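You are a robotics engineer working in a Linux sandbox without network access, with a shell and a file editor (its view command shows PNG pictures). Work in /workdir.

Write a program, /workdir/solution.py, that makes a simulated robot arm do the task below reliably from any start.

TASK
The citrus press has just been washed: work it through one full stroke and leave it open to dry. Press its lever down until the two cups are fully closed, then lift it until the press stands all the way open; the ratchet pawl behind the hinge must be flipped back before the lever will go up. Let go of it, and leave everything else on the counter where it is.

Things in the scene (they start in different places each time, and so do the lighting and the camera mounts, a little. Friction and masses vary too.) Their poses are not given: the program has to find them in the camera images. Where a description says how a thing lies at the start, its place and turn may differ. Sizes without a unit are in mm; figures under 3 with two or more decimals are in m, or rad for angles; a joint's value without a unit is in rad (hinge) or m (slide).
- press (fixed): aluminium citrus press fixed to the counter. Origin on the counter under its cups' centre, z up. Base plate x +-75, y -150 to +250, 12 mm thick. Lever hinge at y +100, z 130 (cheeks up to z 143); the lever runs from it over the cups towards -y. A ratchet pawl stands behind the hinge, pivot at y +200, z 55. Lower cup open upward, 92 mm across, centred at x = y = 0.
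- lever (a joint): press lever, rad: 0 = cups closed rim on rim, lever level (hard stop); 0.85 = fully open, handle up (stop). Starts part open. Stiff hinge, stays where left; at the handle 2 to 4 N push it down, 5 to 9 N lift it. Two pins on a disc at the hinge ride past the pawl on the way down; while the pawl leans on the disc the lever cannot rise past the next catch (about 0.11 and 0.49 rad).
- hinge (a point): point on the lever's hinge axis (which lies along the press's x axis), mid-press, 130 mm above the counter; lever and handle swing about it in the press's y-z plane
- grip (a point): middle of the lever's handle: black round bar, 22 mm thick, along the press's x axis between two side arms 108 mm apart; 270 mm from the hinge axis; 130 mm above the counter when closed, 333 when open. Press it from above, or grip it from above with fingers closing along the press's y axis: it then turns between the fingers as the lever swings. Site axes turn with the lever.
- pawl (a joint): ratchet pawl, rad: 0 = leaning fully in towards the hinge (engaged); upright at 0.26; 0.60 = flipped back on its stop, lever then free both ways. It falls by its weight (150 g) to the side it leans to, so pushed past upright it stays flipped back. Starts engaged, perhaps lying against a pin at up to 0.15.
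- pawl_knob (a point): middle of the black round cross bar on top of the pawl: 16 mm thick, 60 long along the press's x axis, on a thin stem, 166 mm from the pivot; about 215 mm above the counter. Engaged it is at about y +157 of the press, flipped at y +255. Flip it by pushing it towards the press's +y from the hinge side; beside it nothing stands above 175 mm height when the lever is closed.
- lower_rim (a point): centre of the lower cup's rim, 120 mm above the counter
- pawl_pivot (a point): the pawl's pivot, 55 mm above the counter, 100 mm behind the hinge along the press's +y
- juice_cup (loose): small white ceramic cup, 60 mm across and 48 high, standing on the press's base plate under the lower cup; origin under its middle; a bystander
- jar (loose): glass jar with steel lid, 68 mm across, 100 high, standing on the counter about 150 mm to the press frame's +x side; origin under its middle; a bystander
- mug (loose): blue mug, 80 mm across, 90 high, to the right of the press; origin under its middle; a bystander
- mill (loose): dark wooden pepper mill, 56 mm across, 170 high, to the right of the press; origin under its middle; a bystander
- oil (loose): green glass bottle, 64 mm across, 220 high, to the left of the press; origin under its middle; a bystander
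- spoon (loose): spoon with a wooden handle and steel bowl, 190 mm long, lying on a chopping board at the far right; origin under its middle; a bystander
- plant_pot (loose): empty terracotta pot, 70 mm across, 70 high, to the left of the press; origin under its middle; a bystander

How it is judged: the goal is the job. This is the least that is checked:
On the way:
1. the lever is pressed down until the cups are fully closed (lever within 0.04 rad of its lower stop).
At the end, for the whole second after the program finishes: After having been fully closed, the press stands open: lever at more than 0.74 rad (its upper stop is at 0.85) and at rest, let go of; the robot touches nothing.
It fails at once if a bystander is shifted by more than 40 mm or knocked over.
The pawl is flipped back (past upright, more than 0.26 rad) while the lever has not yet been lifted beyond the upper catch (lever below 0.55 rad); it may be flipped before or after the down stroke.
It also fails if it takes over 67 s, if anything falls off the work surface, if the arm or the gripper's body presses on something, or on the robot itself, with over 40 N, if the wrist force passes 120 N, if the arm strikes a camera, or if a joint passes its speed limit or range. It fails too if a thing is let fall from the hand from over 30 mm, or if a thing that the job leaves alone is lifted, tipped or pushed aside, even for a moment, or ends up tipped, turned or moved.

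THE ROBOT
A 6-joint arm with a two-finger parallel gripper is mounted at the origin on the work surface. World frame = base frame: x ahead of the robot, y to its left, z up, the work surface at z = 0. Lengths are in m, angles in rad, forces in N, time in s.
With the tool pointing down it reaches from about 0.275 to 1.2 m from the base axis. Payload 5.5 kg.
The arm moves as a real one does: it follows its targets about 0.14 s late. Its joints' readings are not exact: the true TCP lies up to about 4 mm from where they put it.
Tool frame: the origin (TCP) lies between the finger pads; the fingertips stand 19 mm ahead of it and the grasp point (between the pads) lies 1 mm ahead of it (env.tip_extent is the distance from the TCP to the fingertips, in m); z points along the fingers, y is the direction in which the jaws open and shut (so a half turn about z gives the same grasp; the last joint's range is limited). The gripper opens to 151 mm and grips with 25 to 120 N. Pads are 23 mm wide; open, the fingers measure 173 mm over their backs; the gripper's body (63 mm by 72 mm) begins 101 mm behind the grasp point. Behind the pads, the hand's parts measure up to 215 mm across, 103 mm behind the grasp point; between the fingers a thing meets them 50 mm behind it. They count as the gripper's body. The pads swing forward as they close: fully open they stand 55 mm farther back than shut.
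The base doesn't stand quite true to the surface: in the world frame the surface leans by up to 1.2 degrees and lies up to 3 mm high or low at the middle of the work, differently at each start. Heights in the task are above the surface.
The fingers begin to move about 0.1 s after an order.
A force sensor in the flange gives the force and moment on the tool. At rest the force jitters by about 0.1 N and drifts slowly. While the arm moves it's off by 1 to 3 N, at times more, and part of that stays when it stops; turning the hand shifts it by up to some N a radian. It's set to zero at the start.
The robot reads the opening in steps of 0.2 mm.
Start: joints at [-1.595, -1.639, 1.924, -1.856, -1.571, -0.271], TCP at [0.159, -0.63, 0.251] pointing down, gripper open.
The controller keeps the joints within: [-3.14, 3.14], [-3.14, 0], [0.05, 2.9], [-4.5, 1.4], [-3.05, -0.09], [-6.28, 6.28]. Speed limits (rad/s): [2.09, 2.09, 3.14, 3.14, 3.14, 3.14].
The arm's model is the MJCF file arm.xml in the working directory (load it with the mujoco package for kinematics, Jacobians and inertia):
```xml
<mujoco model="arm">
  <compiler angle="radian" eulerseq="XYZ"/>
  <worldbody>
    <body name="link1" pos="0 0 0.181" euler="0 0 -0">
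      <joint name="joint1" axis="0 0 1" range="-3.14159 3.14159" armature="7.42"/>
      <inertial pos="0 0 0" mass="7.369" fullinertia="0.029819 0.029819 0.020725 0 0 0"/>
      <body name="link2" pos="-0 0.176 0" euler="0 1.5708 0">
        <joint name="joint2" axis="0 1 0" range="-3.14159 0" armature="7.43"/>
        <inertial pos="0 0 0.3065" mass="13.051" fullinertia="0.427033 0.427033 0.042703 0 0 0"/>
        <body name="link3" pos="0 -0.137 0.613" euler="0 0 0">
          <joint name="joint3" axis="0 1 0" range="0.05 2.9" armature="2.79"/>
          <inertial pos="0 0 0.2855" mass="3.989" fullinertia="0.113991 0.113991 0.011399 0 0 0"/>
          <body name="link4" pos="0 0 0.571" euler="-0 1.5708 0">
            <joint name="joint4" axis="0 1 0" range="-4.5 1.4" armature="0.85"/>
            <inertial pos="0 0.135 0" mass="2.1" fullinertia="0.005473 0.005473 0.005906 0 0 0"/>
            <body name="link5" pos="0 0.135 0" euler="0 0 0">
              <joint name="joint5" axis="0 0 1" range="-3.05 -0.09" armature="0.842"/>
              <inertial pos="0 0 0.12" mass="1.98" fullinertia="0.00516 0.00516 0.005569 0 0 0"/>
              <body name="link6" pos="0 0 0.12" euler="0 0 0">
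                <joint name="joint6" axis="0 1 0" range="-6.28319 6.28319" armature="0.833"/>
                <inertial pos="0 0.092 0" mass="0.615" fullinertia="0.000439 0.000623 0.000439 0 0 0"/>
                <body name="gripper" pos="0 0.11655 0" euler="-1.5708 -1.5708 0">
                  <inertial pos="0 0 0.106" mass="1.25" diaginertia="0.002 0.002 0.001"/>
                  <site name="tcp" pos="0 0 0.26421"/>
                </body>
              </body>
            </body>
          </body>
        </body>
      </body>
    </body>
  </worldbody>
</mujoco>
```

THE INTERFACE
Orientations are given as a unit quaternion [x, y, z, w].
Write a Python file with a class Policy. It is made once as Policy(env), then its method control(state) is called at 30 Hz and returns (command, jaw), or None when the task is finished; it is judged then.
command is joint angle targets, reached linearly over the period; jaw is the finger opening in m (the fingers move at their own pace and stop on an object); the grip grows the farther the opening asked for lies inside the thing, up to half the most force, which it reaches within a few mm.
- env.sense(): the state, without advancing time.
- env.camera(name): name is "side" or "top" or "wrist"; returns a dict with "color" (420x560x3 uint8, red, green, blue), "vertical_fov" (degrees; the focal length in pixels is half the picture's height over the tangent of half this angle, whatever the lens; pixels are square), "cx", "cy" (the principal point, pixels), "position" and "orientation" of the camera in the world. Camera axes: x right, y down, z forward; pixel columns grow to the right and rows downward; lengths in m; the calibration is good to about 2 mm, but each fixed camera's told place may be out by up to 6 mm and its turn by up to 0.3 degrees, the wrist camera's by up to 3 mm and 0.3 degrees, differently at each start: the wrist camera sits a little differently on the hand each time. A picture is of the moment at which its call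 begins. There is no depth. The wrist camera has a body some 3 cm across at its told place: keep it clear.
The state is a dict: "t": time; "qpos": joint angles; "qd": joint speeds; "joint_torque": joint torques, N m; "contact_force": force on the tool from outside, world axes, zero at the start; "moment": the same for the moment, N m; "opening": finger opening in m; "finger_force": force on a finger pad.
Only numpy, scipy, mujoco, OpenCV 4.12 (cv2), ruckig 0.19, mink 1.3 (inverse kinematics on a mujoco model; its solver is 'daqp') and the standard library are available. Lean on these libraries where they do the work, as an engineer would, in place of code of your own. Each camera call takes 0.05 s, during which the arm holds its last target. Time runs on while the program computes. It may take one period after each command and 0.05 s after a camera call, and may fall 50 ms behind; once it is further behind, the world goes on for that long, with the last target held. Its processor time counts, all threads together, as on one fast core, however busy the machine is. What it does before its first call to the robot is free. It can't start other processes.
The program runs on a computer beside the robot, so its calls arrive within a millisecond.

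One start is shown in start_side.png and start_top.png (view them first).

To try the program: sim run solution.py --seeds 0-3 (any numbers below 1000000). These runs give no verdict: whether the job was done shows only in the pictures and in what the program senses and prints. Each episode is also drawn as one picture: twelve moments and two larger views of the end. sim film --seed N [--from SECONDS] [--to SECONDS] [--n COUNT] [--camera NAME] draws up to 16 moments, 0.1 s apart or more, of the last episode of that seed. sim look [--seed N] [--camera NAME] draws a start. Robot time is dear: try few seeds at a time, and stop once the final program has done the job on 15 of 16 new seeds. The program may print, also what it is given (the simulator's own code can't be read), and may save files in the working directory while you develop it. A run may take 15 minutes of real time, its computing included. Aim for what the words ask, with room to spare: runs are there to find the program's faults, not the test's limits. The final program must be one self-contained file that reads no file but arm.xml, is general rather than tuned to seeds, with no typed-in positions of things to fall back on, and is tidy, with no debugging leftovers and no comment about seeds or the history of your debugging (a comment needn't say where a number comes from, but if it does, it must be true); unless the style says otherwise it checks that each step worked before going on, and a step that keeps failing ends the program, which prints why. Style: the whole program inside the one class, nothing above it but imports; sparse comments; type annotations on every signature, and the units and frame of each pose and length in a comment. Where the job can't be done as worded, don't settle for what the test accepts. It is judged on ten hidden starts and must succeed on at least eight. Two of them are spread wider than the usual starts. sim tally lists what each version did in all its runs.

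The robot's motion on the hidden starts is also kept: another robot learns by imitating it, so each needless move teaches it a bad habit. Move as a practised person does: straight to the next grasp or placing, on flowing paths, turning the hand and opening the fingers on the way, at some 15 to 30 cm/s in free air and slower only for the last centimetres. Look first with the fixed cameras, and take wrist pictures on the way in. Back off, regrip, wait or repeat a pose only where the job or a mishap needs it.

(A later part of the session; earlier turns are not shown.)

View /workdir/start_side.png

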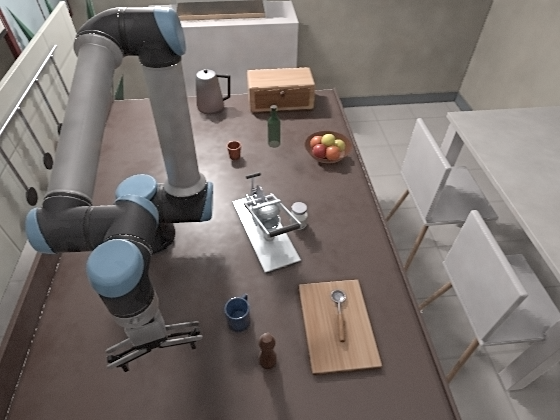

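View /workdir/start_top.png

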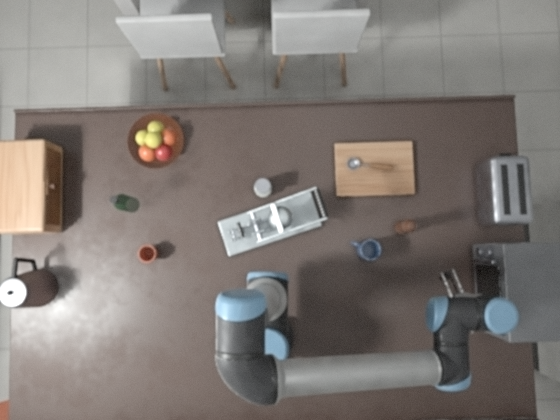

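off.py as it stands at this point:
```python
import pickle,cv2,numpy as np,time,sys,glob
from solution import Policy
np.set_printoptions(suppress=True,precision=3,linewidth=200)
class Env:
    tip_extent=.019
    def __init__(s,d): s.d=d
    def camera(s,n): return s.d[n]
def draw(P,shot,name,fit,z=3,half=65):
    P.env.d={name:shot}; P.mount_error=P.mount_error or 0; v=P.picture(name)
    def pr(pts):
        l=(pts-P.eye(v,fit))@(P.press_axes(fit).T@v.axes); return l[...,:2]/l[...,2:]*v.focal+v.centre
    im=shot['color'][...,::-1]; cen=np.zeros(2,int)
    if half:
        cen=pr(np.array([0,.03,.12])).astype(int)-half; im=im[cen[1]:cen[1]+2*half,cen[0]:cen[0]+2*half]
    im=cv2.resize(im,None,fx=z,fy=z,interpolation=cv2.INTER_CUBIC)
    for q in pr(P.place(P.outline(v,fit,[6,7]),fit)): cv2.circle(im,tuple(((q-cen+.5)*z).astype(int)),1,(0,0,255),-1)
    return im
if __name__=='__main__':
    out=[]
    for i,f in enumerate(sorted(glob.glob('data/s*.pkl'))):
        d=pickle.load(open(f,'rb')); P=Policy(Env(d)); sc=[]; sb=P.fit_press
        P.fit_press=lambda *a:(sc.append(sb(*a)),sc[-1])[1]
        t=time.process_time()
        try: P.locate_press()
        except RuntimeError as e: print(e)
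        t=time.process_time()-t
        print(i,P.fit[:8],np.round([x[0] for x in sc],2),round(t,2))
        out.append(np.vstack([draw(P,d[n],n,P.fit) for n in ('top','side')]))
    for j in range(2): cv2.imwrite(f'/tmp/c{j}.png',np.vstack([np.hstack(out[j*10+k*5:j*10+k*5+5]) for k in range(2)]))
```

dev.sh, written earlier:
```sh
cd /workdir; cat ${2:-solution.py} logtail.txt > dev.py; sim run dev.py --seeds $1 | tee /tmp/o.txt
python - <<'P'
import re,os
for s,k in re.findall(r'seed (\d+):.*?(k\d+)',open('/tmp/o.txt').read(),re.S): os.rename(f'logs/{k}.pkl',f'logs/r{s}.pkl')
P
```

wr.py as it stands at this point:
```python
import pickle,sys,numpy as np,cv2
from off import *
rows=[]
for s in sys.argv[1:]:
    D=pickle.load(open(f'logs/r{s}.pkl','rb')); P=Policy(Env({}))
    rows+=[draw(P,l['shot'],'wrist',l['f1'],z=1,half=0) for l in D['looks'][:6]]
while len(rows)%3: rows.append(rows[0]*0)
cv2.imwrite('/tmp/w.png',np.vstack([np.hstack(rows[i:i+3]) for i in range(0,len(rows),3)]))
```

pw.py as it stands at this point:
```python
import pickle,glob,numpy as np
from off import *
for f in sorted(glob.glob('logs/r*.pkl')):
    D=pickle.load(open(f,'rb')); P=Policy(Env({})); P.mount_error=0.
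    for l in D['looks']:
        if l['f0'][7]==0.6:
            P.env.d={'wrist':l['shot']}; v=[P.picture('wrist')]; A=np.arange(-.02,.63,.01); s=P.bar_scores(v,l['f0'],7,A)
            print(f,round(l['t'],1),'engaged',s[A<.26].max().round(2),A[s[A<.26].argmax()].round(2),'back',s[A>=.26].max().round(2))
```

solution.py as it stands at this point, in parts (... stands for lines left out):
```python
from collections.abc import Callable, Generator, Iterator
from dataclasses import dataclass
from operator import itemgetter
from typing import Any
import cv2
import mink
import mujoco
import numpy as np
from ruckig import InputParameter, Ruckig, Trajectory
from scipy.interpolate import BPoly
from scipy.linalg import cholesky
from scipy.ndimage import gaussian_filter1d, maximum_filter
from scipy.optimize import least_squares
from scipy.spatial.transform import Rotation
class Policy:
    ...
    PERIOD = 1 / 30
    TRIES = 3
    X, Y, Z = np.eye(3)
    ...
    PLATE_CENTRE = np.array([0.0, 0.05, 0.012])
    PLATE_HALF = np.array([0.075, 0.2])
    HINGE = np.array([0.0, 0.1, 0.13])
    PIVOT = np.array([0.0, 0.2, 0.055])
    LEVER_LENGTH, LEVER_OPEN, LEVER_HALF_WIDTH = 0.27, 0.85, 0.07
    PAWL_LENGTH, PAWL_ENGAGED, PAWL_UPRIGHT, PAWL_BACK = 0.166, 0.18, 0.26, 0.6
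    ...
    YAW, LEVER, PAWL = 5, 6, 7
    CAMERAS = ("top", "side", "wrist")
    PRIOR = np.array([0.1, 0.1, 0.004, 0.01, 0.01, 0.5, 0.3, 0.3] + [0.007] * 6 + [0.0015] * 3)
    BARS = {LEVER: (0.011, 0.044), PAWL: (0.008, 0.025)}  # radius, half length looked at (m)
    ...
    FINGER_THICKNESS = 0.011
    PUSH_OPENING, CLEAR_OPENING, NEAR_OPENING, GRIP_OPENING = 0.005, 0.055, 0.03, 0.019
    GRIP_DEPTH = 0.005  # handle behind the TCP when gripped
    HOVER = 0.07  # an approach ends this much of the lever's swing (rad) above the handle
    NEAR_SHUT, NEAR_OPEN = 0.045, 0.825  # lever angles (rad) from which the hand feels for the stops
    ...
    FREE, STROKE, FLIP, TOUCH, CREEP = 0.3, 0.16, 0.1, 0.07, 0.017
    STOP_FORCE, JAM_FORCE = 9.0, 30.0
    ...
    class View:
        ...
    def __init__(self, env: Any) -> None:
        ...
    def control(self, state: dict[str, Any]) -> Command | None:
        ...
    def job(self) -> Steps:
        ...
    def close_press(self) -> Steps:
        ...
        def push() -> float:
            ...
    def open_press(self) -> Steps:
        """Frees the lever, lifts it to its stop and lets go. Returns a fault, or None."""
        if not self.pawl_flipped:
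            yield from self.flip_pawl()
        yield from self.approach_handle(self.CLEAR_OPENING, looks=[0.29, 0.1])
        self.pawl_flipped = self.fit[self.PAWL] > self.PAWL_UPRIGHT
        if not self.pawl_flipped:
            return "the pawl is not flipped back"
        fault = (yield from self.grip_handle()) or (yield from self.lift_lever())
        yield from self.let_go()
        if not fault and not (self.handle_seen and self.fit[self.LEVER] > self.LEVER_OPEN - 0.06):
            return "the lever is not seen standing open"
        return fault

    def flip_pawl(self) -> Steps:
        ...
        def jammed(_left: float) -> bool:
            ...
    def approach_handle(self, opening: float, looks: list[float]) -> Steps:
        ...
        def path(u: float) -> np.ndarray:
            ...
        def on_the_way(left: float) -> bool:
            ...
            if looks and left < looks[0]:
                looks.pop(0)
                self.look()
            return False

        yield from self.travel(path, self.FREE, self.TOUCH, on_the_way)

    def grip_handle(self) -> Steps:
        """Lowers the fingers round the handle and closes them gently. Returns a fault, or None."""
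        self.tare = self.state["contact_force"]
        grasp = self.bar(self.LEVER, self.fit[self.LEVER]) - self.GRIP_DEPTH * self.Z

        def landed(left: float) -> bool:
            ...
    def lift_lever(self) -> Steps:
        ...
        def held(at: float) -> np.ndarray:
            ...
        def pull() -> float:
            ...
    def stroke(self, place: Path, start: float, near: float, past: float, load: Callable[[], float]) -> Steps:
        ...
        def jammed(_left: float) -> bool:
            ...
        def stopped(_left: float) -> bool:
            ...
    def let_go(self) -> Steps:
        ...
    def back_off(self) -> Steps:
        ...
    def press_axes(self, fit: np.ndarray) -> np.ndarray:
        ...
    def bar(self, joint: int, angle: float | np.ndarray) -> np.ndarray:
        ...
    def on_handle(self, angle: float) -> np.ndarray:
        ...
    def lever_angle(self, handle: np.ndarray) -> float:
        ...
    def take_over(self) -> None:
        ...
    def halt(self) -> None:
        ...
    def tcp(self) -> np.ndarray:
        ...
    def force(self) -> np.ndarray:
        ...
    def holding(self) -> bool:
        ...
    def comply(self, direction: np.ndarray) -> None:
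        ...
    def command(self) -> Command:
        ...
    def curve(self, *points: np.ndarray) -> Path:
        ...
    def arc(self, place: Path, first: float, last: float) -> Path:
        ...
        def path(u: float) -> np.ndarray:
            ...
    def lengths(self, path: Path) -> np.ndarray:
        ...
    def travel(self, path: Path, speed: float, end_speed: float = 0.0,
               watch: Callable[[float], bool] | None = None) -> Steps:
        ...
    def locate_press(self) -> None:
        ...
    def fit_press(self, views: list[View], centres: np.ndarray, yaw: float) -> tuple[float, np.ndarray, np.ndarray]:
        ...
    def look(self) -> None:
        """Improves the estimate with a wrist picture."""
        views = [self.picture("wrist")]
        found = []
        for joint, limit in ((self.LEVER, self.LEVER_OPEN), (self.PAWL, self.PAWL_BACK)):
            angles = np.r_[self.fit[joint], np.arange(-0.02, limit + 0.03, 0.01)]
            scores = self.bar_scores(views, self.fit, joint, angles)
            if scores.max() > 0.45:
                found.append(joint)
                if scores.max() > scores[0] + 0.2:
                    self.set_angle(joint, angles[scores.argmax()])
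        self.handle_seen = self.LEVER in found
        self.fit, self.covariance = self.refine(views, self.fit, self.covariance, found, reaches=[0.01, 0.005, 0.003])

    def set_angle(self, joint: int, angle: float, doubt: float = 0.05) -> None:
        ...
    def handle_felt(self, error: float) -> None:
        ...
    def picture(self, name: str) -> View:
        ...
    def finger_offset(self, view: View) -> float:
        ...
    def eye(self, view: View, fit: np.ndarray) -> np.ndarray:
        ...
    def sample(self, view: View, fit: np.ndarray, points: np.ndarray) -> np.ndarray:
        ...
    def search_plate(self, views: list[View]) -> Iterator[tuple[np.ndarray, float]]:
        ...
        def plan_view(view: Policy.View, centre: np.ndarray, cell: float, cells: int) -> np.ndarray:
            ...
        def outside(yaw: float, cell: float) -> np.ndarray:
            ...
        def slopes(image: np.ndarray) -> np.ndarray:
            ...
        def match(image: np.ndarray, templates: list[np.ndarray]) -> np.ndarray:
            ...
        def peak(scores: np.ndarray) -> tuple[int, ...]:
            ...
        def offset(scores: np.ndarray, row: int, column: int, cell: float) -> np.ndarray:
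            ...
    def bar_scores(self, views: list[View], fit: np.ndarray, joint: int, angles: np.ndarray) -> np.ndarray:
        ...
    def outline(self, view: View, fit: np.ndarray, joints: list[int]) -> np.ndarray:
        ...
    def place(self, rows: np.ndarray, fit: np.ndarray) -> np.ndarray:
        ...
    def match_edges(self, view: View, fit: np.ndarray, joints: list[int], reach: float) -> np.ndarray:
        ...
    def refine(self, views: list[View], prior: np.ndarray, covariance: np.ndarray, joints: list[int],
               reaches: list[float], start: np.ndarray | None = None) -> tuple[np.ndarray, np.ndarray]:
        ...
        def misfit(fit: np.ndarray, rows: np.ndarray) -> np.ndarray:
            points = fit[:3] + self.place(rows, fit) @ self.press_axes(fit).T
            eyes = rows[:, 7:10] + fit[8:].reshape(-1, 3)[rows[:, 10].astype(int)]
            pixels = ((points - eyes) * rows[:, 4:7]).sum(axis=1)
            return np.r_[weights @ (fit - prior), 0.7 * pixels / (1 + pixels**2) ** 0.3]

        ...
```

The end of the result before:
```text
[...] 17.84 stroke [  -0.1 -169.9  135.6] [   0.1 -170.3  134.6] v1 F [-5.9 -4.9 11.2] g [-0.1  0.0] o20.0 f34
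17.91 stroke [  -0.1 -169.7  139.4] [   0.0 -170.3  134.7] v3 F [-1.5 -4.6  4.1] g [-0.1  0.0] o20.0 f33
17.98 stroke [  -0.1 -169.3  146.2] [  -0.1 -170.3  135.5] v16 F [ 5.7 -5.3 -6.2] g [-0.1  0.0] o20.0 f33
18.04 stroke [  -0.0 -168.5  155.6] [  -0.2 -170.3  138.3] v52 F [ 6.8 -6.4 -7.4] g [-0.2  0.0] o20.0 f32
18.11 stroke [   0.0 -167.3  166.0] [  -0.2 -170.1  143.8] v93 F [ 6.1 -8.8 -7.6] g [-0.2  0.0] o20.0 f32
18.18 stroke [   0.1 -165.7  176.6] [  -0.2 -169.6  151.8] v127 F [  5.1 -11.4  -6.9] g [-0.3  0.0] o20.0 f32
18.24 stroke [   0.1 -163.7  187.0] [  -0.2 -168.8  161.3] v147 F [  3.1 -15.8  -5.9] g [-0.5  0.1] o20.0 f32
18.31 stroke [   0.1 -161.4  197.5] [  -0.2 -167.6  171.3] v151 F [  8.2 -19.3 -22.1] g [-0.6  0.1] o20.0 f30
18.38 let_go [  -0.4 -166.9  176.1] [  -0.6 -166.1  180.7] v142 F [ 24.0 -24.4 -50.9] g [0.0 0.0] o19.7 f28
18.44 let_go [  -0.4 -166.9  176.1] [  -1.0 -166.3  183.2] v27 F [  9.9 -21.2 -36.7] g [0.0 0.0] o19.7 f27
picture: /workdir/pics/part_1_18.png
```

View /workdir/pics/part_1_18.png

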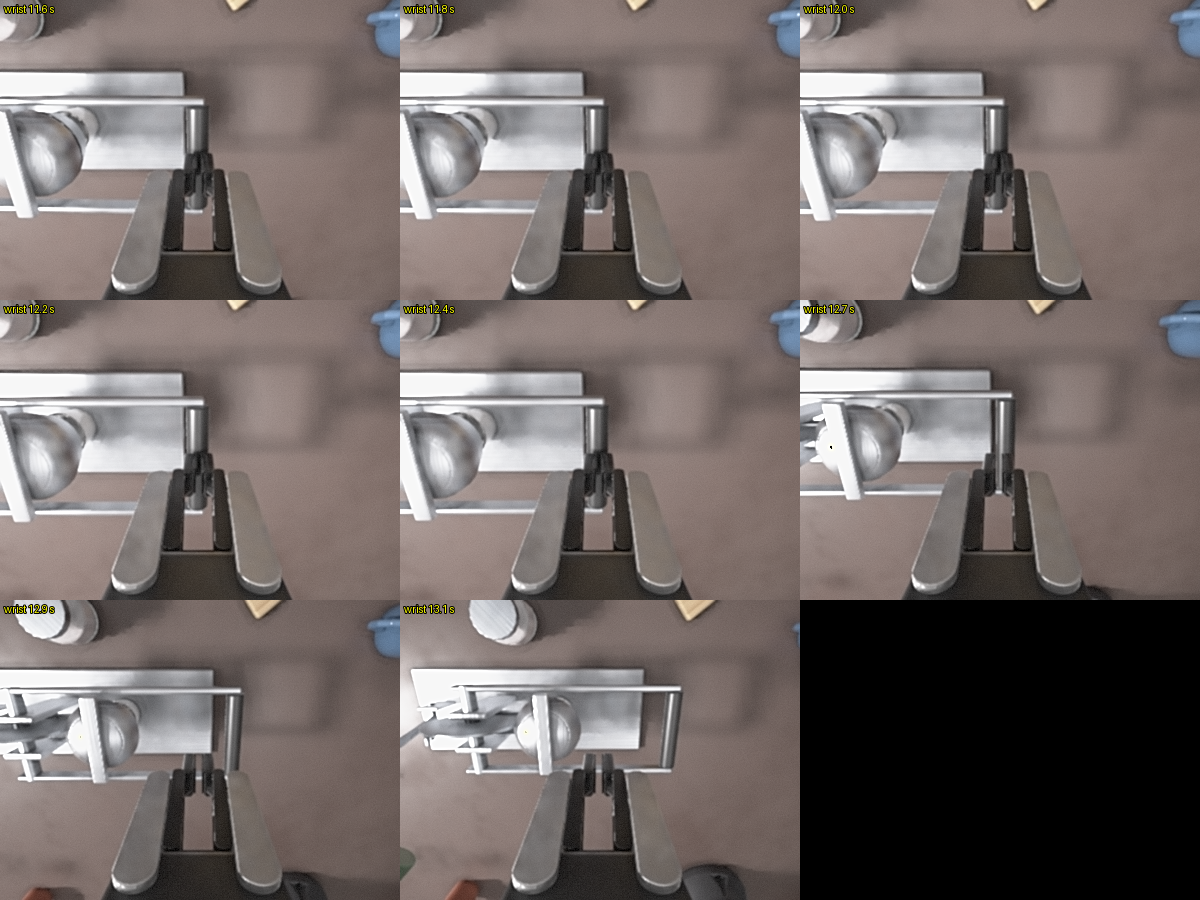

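```bash
cd /workdir; python - <<'E'
t=open('solution.py').read()
a='''            if scores.max() > 0.45:
                found.append(joint)
                if scores.max() > scores[0] + 0.2:
                    self.set_angle(joint, angles[scores.argmax()])
'''
b='''            best = scores.argmax()
            if scores[best] > 0.35:
                found.append(joint)
                if scores[best] > scores[0] + 0.3 and abs(angles[best] - angles[0]) > 0.04:
                    self.set_angle(joint, angles[best])
'''
assert a in t
open('solution.py','w').write(t.replace(a,b))
E
bash dev.sh 100-103 | cut -c1-160; python wr.py 100 101; cat > pk.py <<'E'
import pickle,sys,numpy as np
for s in sys.argv[1:]:
    L=pickle.load(open(f'logs/r{s}.pkl','rb'))['log']; o=[]; 
    for l in L:
        if not o or o[-1][0]!=l['ph']: o.append([l['ph'],l['t'],0])
        o[-1][2]=max(o[-1][2],np.linalg.norm(l['F']))
    print(s,[(a[:8],round(b,1),round(float(c))) for a,b,c in o])
E
python pk.py 100 101 102 103
```

View /tmp/w.png

```text
seed 100: ran (15.58 s)
  peaks (forces smoothed over 0.04 s; joint_speed as a share of its limit): {'wrist_N': 33.74, 'joint_speed': 0.39}
  printed:
    moved 2.2 6 0.75 [ 2.7  2.9 -0.1]
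    look 2.2 [ 0.443  0.012 -0.    -0.006  0.001 -0.201  0.709  0.008] -> [ 0.446  0.02  -0.002 -0.004  0.    -0.202  0.735  0.011] [0.74, 0.0] 0.089
    look 2.58 [ 0.446  0.02  -0.002 -0.004  0.    -0.202  0.735  0.011] -> [ 0.447  0.02  -0.001 -0.002  0.    -0.204  0.735  0.025] [0.9, 0.77] 0.057
    moved 5.27 6 0.0 [-8.3  4.9 20.5]
    felt 2.5 mount 0.9
    moved 7.8 7 0.6 [-0.2 -0.5  0.4]
    look 8.6 [ 0.447  0.02   0.    -0.006  0.001 -0.204  0.     0.6  ] -> [ 0.446  0.02   0.    -0.008 -0.001 -0.204 -0.     0.593] [0.22, 0.74] 0.05
    look 9.28 [ 0.446  0.02   0.    -0.008 -0.001 -0.204 -0.     0.593] -> [ 0.446  0.019  0.001 -0.006 -0.002 -0.204  0.003  0.598] [0.91, 0.0] 0.059
    moved 13.23 6 0.85 [  7.4 -13.8 -14.4]
    look 14.23 [ 0.446  0.019  0.001 -0.006 -0.002 -0.204  0.85   0.598] -> [ 0.446  0.019  0.    -0.007 -0.002 -0.204  0.853  0.6  ] [0.81, 0.06] 0.06
    The press was closed fully and now stands open.
    k37987191
seed 101: ran (15.35 s)
  peaks (forces smoothed over 0.04 s; joint_speed as a share of its limit): {'wrist_N': 29.3, 'joint_speed': 0.28}
  printed:
    look 2.47 [ 0.577  0.054 -0.001 -0.004 -0.002  0.386  0.43  -0.013] -> [ 0.576  0.056  0.002 -0.006 -0.002  0.385  0.439 -0.011] [0.97, 0.0] 0.081
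    look 2.85 [ 0.576  0.056  0.002 -0.006 -0.002  0.385  0.439 -0.011] -> [ 0.576  0.057 -0.001 -0.008 -0.005  0.382  0.436 -0.011] [0.91, 0.0] 0.046
    moved 5.03 6 0.0 [-2.9  6.8 20.2]
    felt 2.9 mount 1.6
    moved 7.57 7 0.6 [-0.8  1.4  0.9]
    look 8.37 [ 0.576  0.056  0.001 -0.012 -0.007  0.382  0.     0.6  ] -> [ 0.575  0.055 -0.    -0.015 -0.011  0.382  0.     0.605] [0.24, 0.94] 0.046
    look 9.05 [ 0.575  0.055 -0.    -0.015 -0.011  0.382  0.     0.605] -> [ 0.575  0.055  0.    -0.014 -0.012  0.381  0.001  0.607] [0.94, 0.0] 0.045
    moved 13.0 6 0.85 [ -1.5 -16.1 -17.7]
    look 14.0 [ 0.575  0.055  0.    -0.014 -0.012  0.381  0.85   0.607] -> [ 0.575  0.055  0.    -0.013 -0.014  0.381  0.854  0.607] [0.93, 0.11] 0.064
    The press was closed fully and now stands open.
    k31064014
seed 102: ran (15.37 s, 0.06 s of it while the program computed)
  peaks (forces smoothed over 0.04 s; joint_speed as a share of its limit): {'wrist_N': 33.75, 'joint_speed': 0.3}
  printed:
    look 2.19 [ 0.555 -0.019 -0.001  0.002 -0.001 -0.515  0.572  0.075] -> [ 0.553 -0.022 -0.     0.004 -0.003 -0.515  0.583  0.081] [0.82, 0.0] 0.055
    look 2.58 [ 0.553 -0.022 -0.     0.004 -0.003 -0.515  0.583  0.081] -> [ 0.553 -0.022 -0.003  0.    -0.    -0.514  0.581  0.08 ] [0.98, 0.0] 0.046
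    moved 5.09 6 0.0 [-8.7  5.5 21.3]
    felt 1.2 mount 0.9
    moved 7.62 7 0.6 [ 0.3  0.4 -0.2]
    look 8.43 [ 0.553 -0.022 -0.002 -0.001  0.001 -0.514  0.     0.6  ] -> [ 0.553 -0.022 -0.002  0.     0.001 -0.513 -0.     0.608] [0.25, 0.96] 0.057
    look 9.11 [ 0.553 -0.022 -0.002  0.     0.001 -0.513 -0.     0.608] -> [ 0.553 -0.022 -0.002  0.     0.001 -0.514  0.     0.609] [0.98, 0.0] 0.042
    moved 13.03 6 0.85 [  3.6 -17.  -11.9]
    look 14.03 [ 0.553 -0.022 -0.002  0.     0.001 -0.514  0.85   0.609] -> [ 0.553 -0.022 -0.002  0.001  0.002 -0.514  0.841  0.61 ] [0.84, 0.05] 0.055
    The press was closed fully and now stands open.
    k34039988
seed 103: ran (15.82 s)
  peaks (forces smoothed over 0.04 s; joint_speed as a share of its limit): {'wrist_N': 27.48, 'joint_speed': 0.26}
  printed:
    moved 2.47 6 0.57 [-0.9  4.3 -0.3]
    look 2.47 [ 0.604 -0.039  0.     0.001 -0.     0.606  0.653  0.033] -> [ 0.601 -0.043  0.002 -0.001 -0.001  0.604  0.6    0.03 ] [0.7, 0.0] 0.05
    moved 2.85 7 -0.02 [-1.2  4.7  0.4]
    look 2.85 [ 0.601 -0.043  0.002 -0.001 -0.001  0.604  0.6    0.03 ] -> [ 0.603 -0.045  0.003 -0.002 -0.002  0.603  0.616 -0.015] [0.9, 0.99] 0.047
    moved 5.57 6 0.0 [-1.4  1.6 14. ]
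    felt -1.0 mount 2.5
    moved 8.1 7 0.6 [-0.9  0.1  0.4]
    moved 8.9 7 0.54 [-0.   1.2  1.1]
    look 8.9 [ 0.603 -0.045  0.002 -0.001 -0.001  0.603  0.     0.6  ] -> [ 0.607 -0.053  0.    -0.008 -0.008  0.6   -0.     0.601] [0.18, 0.99] 0.055
    look 9.58 [ 0.607 -0.053  0.    -0.008 -0.008  0.6   -0.     0.601] -> [ 0.607 -0.052  0.    -0.008 -0.008  0.6    0.     0.603] [0.96, 0.0] 0.055
    moved 13.47 6 0.85 [ -4.3 -15.8 -13.5]
    look 14.47 [ 0.607 -0.052  0.    -0.008 -0.008  0.6    0.85   0.603] -> [ 0.607 -0.052  0.    -0.008 -0.008  0.6    0.85   0.604] [0.85, 0.09] 0.055
    The press was closed fully and now stands open.
    k33508899
seed 100 drawn, picture: /workdir/pics/film_32_100.png
seed 101 drawn, picture: /workdir/pics/film_32_101.png
seed 102 drawn, picture: /workdir/pics/film_32_102.png
seed 103 drawn, picture: /workdir/pics/film_32_103.png
4 run
100 [('approach', 0.0, 8), ('stroke', 3.0, 10), ('flip_paw', 5.3, 39), ('approach', 7.8, 5), ('grip_han', 9.8, 29), ('stroke', 10.8, 35), ('let_go', 13.2, 29), ('back_off', 13.4, 2), ('job', 14.2, 2)]
101 [('approach', 0.0, 11), ('stroke', 3.3, 10), ('flip_paw', 5.0, 35), ('approach', 7.6, 4), ('grip_han', 9.6, 21), ('stroke', 10.5, 26), ('let_go', 13.0, 32), ('back_off', 13.2, 2), ('job', 14.0, 1)]
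102 [('approach', 0.0, 4), ('stroke', 3.0, 12), ('flip_paw', 5.1, 39), ('approach', 7.6, 5), ('grip_han', 9.7, 8), ('stroke', 10.6, 17), ('let_go', 13.0, 26), ('back_off', 13.2, 2), ('job', 14.0, 1)]
103 [('approach', 0.0, 7), ('stroke', 3.3, 8), ('flip_paw', 5.6, 23), ('approach', 8.1, 4), ('grip_han', 10.1, 2), ('stroke', 11.1, 16), ('let_go', 13.5, 31), ('back_off', 13.7, 3), ('job', 14.5, 1)]
```

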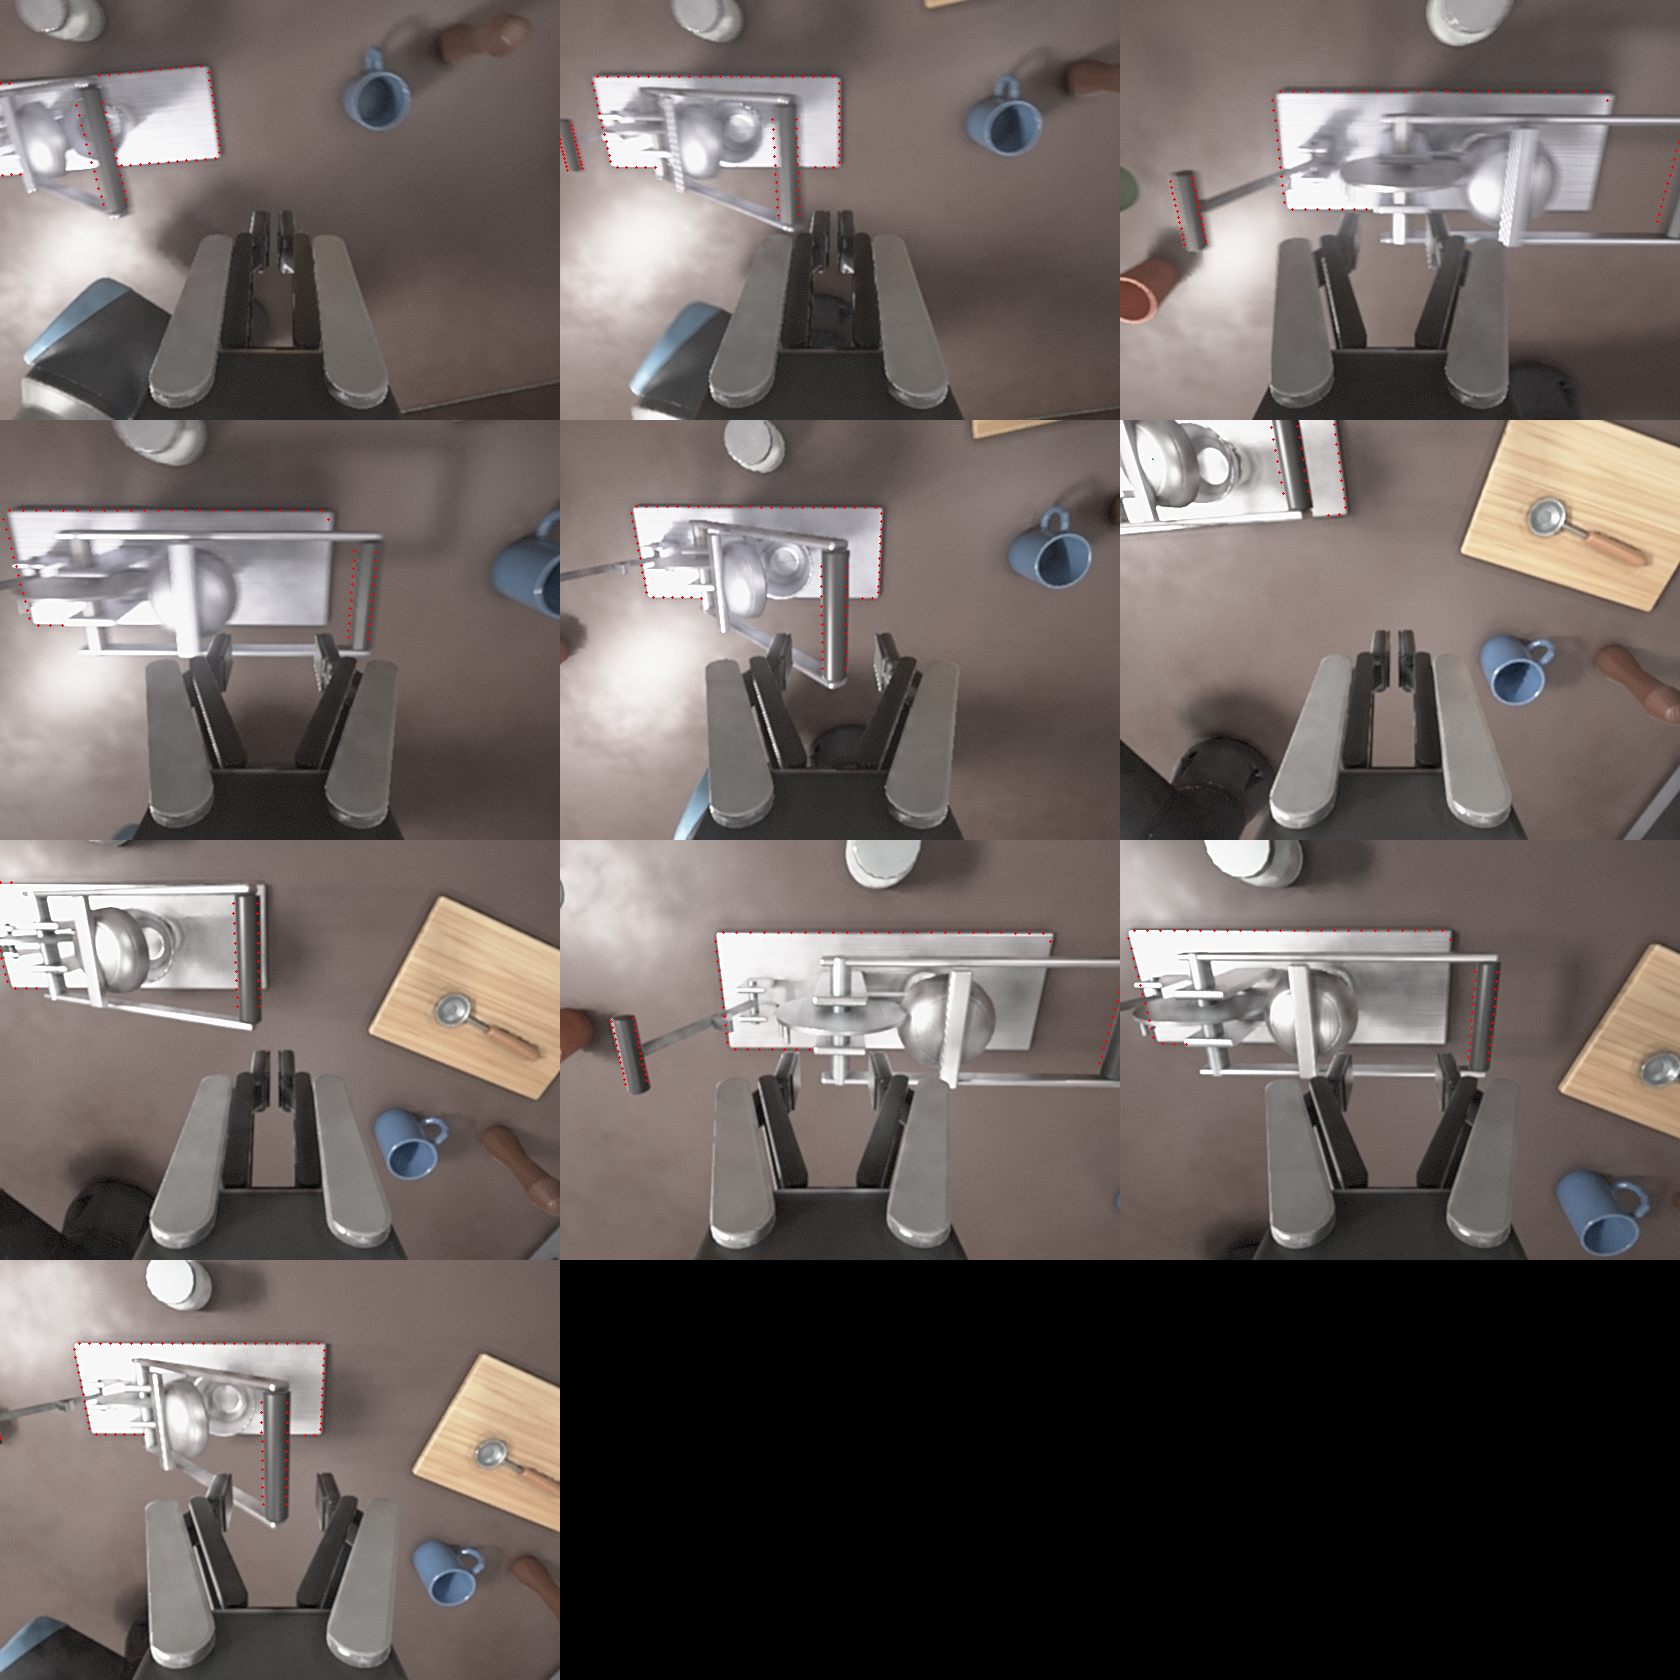

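```bash
cd /workdir; cat > ev2.py <<'E'
import pickle,sys,numpy as np,glob,time
from off import Env
from multiprocessing import Pool
src=open('solution.py').read()
LOGS=[pickle.load(open(f,'rb')) for f in sorted(glob.glob('logs/r*.pkl')) if f not in('logs/r0.pkl','logs/r18.pkl')]
def ev(a):
    name,t=a; g={}; exec(t,g); out=[]; T=[]
    for i,D in enumerate(LOGS):
        P=g['Policy'](Env(dict(D['shots']))); P.locate_press(); f0,c0=P.fit.copy(),P.covariance.copy(); row=[]
        for k in range(9):
            rng=np.random.default_rng([i,k]); P.fit=f0.copy(); P.covariance=c0.copy()
            if k:
                d=rng.uniform(-.01,.01,2); P.fit[:2]+=d; P.fit[8:10]+=d; P.fit[11:13]+=d; P.fit[6]+=rng.uniform(-.02,.02)
            for l in D['looks'][:2]:
                P.state=[x for x in D['log'] if x['t']==l['t']][0]; P.env.d={'wrist':l['shot']}; t0=time.process_time(); P.look(); T.append(time.process_time()-t0)
            P.aim=P.fit.copy(); P.state=[x for x in D['log'] if x['ph']=='flip_pawl'][0]; z=P.tcp()[2]-.160
            j=max(n for n,x in enumerate(D['log']) if x['ph']=='grip_handle'); P.state=D['log'][j+9]; x,y=P.tcp()[:2]+[0,.170]
            row.append((x*1e3,y*1e3,z*1e3))
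        out.append(row)
    o=np.array(out); return f"{name}\n y0 {np.round(o[:,0,1],1)} ymax {np.round(abs(o[:,:,1]).max(1),1)}\n z0 {np.round(o[:,0,2],1)} zmax {np.round(abs(o[:,:,2]).max(1),1)} xmax {abs(o[:,:,0]).max():.1f} t {np.mean(T):.3f}"
R="reaches=[0.01, 0.005, 0.003]"
V=[(r,src.replace(R,f"reaches={r}")) for r in ("[0.01, 0.005, 0.003]","[0.02, 0.008, 0.004]","[0.025, 0.012, 0.004]")]
V+=[(n+' soft',t.replace("0.7 * pixels / (1 + pixels**2) ** 0.3","0.7 * pixels / (1 + (pixels / (400*reach))**2) ** 0.3")) for n,t in V]
with Pool(4) as p: print('\n'.join(p.map(ev,V)))
E
OMP_NUM_THREADS=1 python ev2.py
```

```text
[0.01, 0.005, 0.003]
 y0 [ 0.8  0.6  1.   0.5 -7.3  0.   0.3  0.3  0.4] ymax [ 1.5  8.   2.6  1.7 12.   1.2  2.9  1.2  1.5]
 z0 [ 0.7  2.5  2.9  1.2 -1.  -2.4  0.4  4.3  0.5] zmax [1.6 4.7 5.9 2.6 3.7 5.5 3.  5.7 1.6] xmax 23.7 t 0.057
[0.02, 0.008, 0.004]
 y0 [0.8 0.5 1.  0.6 0.2 0.2 0.3 0.3 0.5] ymax [1.5 1.5 2.5 1.7 1.9 1.2 1.8 1.1 1.4]
 z0 [ 0.8  2.5  2.9  1.3  0.7 -2.5  0.4  4.5  0.5] zmax [1.6 3.2 5.9 2.7 2.9 2.5 2.8 5.9 1.6] xmax 4.5 t 0.053
[0.025, 0.012, 0.004]
 y0 [0.8 0.5 1.  0.6 0.2 0.2 0.3 0.3 0.5] ymax [1.5 1.4 2.6 1.7 1.9 1.2 1.7 1.2 1.5]
 z0 [ 0.7  2.5  2.8  1.4  0.7 -2.4  0.4  4.5  0.4] zmax [1.6 3.3 5.7 2.6 2.9 2.4 2.9 5.8 1.5] xmax 4.5 t 0.061
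[0.01, 0.005, 0.003] soft
 y0 [ 0.7 -0.6  1.   0.4 -7.   0.1 -0.   0.3  0.4] ymax [ 1.3  7.9  2.7  1.6 11.4  1.2  2.7  1.1  1.4]
 z0 [ 0.4  3.9  2.9  0.8 -1.  -2.2  0.2  4.1  0.5] zmax [1.2 5.1 6.1 2.5 3.3 3.5 2.8 5.7 1.7] xmax 24.6 t 0.059
[0.02, 0.008, 0.004] soft
 y0 [ 0.7 -0.4  1.1  0.5  0.2  0.2  0.   0.3  0.5] ymax [1.4 1.3 2.7 1.6 1.8 1.3 1.5 1.  1.4]
 z0 [ 0.5  1.9  3.   1.   0.8 -2.   0.3  4.4  0.5] zmax [1.1 3.9 6.1 2.6 2.2 2.  2.7 6.  1.7] xmax 4.3 t 0.050
[0.025, 0.012, 0.004] soft
 y0 [ 0.7 -0.2  1.1  0.4  0.2  0.3  0.   0.3  0.4] ymax [1.4 1.3 2.7 1.6 1.8 1.3 1.5 1.1 1.4]
 z0 [ 0.5  1.8  2.9  1.   0.8 -2.1  0.2  4.2  0.5] zmax [1.1 4.  6.3 2.6 2.2 2.1 2.7 5.8 1.6] xmax 4.3 t 0.050
```

```bash
cd /workdir; sed -i 's/reaches=\[0.01, 0.005, 0.003\]/reaches=[0.024, 0.01, 0.004]/' solution.py; awk 'length>120' solution.py
python - <<'E'
import ast
T=ast.parse(open('solution.py').read())
print([type(n).__name__ for n in T.body if not isinstance(n,(ast.Import,ast.ImportFrom))])
for n in ast.walk(T):
    if isinstance(n,ast.Lambda): print('lambda',n.lineno)
    if isinstance(n,ast.FunctionDef) and (n.returns is None or any(a.annotation is None and a.arg!='self' for a in n.args.args)): print(n.name)
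s=open('solution.py').read()
import re
for w in set(re.findall(r'\b[A-Z][A-Z_]{2,}\b',s))|set(re.findall(r'def (\w+)',s)):
    if len(re.findall(r'\b'+w+r'\b',s))<2: print('once',w)
E
sim run solution.py --seeds 200-207
```

```text
['ClassDef']
once TM_CCORR_NORMED
once __init__
once INTER_LINEAR
once TM_CCORR
seed 200: ran (15.25 s, 0.07 s of it while the program computed)
  peaks (forces smoothed over 0.04 s; joint_speed as a share of its limit): {'wrist_N': 25.59, 'joint_speed': 0.29}
  printed:
    The press was closed fully and now stands open.
seed 201: ran (15.44 s, 0.06 s of it while the program computed)
  peaks (forces smoothed over 0.04 s; joint_speed as a share of its limit): {'wrist_N': 25.92, 'joint_speed': 0.27}
  printed:
    The press was closed fully and now stands open.
seed 202: ran (15.08 s)
  peaks (forces smoothed over 0.04 s; joint_speed as a share of its limit): {'wrist_N': 30.34, 'joint_speed': 0.3}
  printed:
    The press was closed fully and now stands open.
seed 203: ran (14.76 s, 0.07 s of it while the program computed)
  peaks (forces smoothed over 0.04 s; joint_speed as a share of its limit): {'wrist_N': 32.41, 'joint_speed': 0.33}
  printed:
    The press was closed fully and now stands open.
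seed 204: ran (15.15 s)
  peaks (forces smoothed over 0.04 s; joint_speed as a share of its limit): {'wrist_N': 23.5, 'joint_speed': 0.35}
  printed:
    The press was closed fully and now stands open.
seed 205: ran (15.08 s)
  peaks (forces smoothed over 0.04 s; joint_speed as a share of its limit): {'wrist_N': 26.17, 'joint_speed': 0.3}
  printed:
    The press was closed fully and now stands open.
seed 206: ran (15.82 s, 0.07 s of it while the program computed)
  peaks (forces smoothed over 0.04 s; joint_speed as a share of its limit): {'wrist_N': 25.72, 'joint_speed': 0.3}
  printed:
    The press was closed fully and now stands open.
seed 207: ran (15.39 s, 0.07 s of it while the program computed)
  peaks (forces smoothed over 0.04 s; joint_speed as a share of its limit): {'wrist_N': 29.22, 'joint_speed': 0.3}
  printed:
    The press was closed fully and now stands open.
seed 200 drawn, picture: /workdir/pics/film_40_200.png
seed 201 drawn, picture: /workdir/pics/film_40_201.png
seed 202 drawn, picture: /workdir/pics/film_40_202.png
seed 203 drawn, picture: /workdir/pics/film_40_203.png
seed 204 drawn, picture: /workdir/pics/film_40_204.png
seed 205 drawn, picture: /workdir/pics/film_40_205.png
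seed 206 drawn, picture: /workdir/pics/film_40_206.png
seed 207 drawn, picture: /workdir/pics/film_40_207.png
8 run
```

```bash
cd /workdir; sim run solution.py --seeds 208-215 | grep -v drawn; python - <<'E'
import cv2,glob,numpy as np
F=[glob.glob(f'pics/film_*_{s}.png')[0] for s in range(200,216)]; I=[cv2.imread(f) for f in F]
e=[cv2.resize(i[675:,:600],(400,300)) for i in I]
cv2.imwrite('/tmp/w.png',np.vstack([np.hstack(e[k:k+4]) for k in range(0,16,4)]))
e=[cv2.resize(np.hstack([i[20:200,90:230],i[470:650,990:1130]]),None,fx=1.7,fy=1.7,interpolation=cv2.INTER_CUBIC) for i in I]
cv2.imwrite('/tmp/z.png',np.vstack([np.hstack(e[k:k+4]) for k in range(0,16,4)]))
E
sim tally solution.py
```

View /tmp/w.png

View /tmp/z.png

```text
seed 208: ran (15.68 s)
  peaks (forces smoothed over 0.04 s; joint_speed as a share of its limit): {'wrist_N': 34.7, 'joint_speed': 0.29}
  printed:
    The press was closed fully and now stands open.
seed 209: ran (14.88 s)
  peaks (forces smoothed over 0.04 s; joint_speed as a share of its limit): {'wrist_N': 29.59, 'joint_speed': 0.27}
  printed:
    The press was closed fully and now stands open.
seed 210: ran (14.95 s)
  peaks (forces smoothed over 0.04 s; joint_speed as a share of its limit): {'wrist_N': 27.22, 'joint_speed': 0.25}
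  printed:
    The press was closed fully and now stands open.
seed 211: ran (15.37 s, 0.08 s of it while the program computed)
  peaks (forces smoothed over 0.04 s; joint_speed as a share of its limit): {'wrist_N': 30.85, 'joint_speed': 0.28}
  printed:
    The press was closed fully and now stands open.
seed 212: ran (20.49 s, 0.21 s of it while the program computed)
  peaks (forces smoothed over 0.04 s; joint_speed as a share of its limit): {'wrist_N': 30.13, 'joint_speed': 0.3}
  printed:
    open_press: the handle is not between the fingers.
    open_press: the handle is not between the fingers.
    open_press: the handle slipped out.
    Giving up: the handle slipped out.
seed 213: ran (15.45 s)
  peaks (forces smoothed over 0.04 s; joint_speed as a share of its limit): {'wrist_N': 26.71, 'joint_speed': 0.32}
  printed:
    The press was closed fully and now stands open.
seed 214: ran (14.62 s)
  peaks (forces smoothed over 0.04 s; joint_speed as a share of its limit): {'wrist_N': 32.45, 'joint_speed': 0.31}
  printed:
    The press was closed fully and now stands open.
seed 215: ran (15.17 s, 0.05 s of it while the program computed)
  peaks (forces smoothed over 0.04 s; joint_speed as a share of its limit): {'wrist_N': 30.58, 'joint_speed': 0.27}
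  printed:
    The press was closed fully and now stands open.
8 run
version 1, grab.py: 2 runs, on seeds 0-1; peak wrist force 0 N, highest fall 0 mm, largest shift of a thing to be left alone 0 mm
version 2, grab.py: 18 runs, on seeds 2-19; peak wrist force 0 N, highest fall 0 mm, largest shift of a thing to be left alone 0 mm
version 3, dev.py: 1 runs, on seeds 0; peak wrist force 33 N, highest fall 0 mm, largest shift of a thing to be left alone 0 mm
version 4, dev.py: 1 runs, on seeds 6; peak wrist force 47 N, highest fall 0 mm, largest shift of a thing to be left alone 0 mm
version 5, dev.py: 4 runs, on seeds 1-4; peak wrist force 40 N, highest fall 0 mm, largest shift of a thing to be left alone 0 mm
version 6, dev.py: 1 runs, on seeds 18; peak wrist force 83 N, highest fall 0 mm, largest shift of a thing to be left alone 0 mm
version 7, dev.py: 1 runs, on seeds 18; peak wrist force 52 N, highest fall 0 mm, largest shift of a thing to be left alone 0 mm
version 8, dev.py: 4 runs, on seeds 100-103; peak wrist force 34 N, highest fall 0 mm, largest shift of a thing to be left alone 0 mm
version 9, solution.py as it stands: 16 runs, on seeds 200-215; peak wrist force 35 N, highest fall 0 mm, largest shift of a thing to be left alone 0 mm
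```

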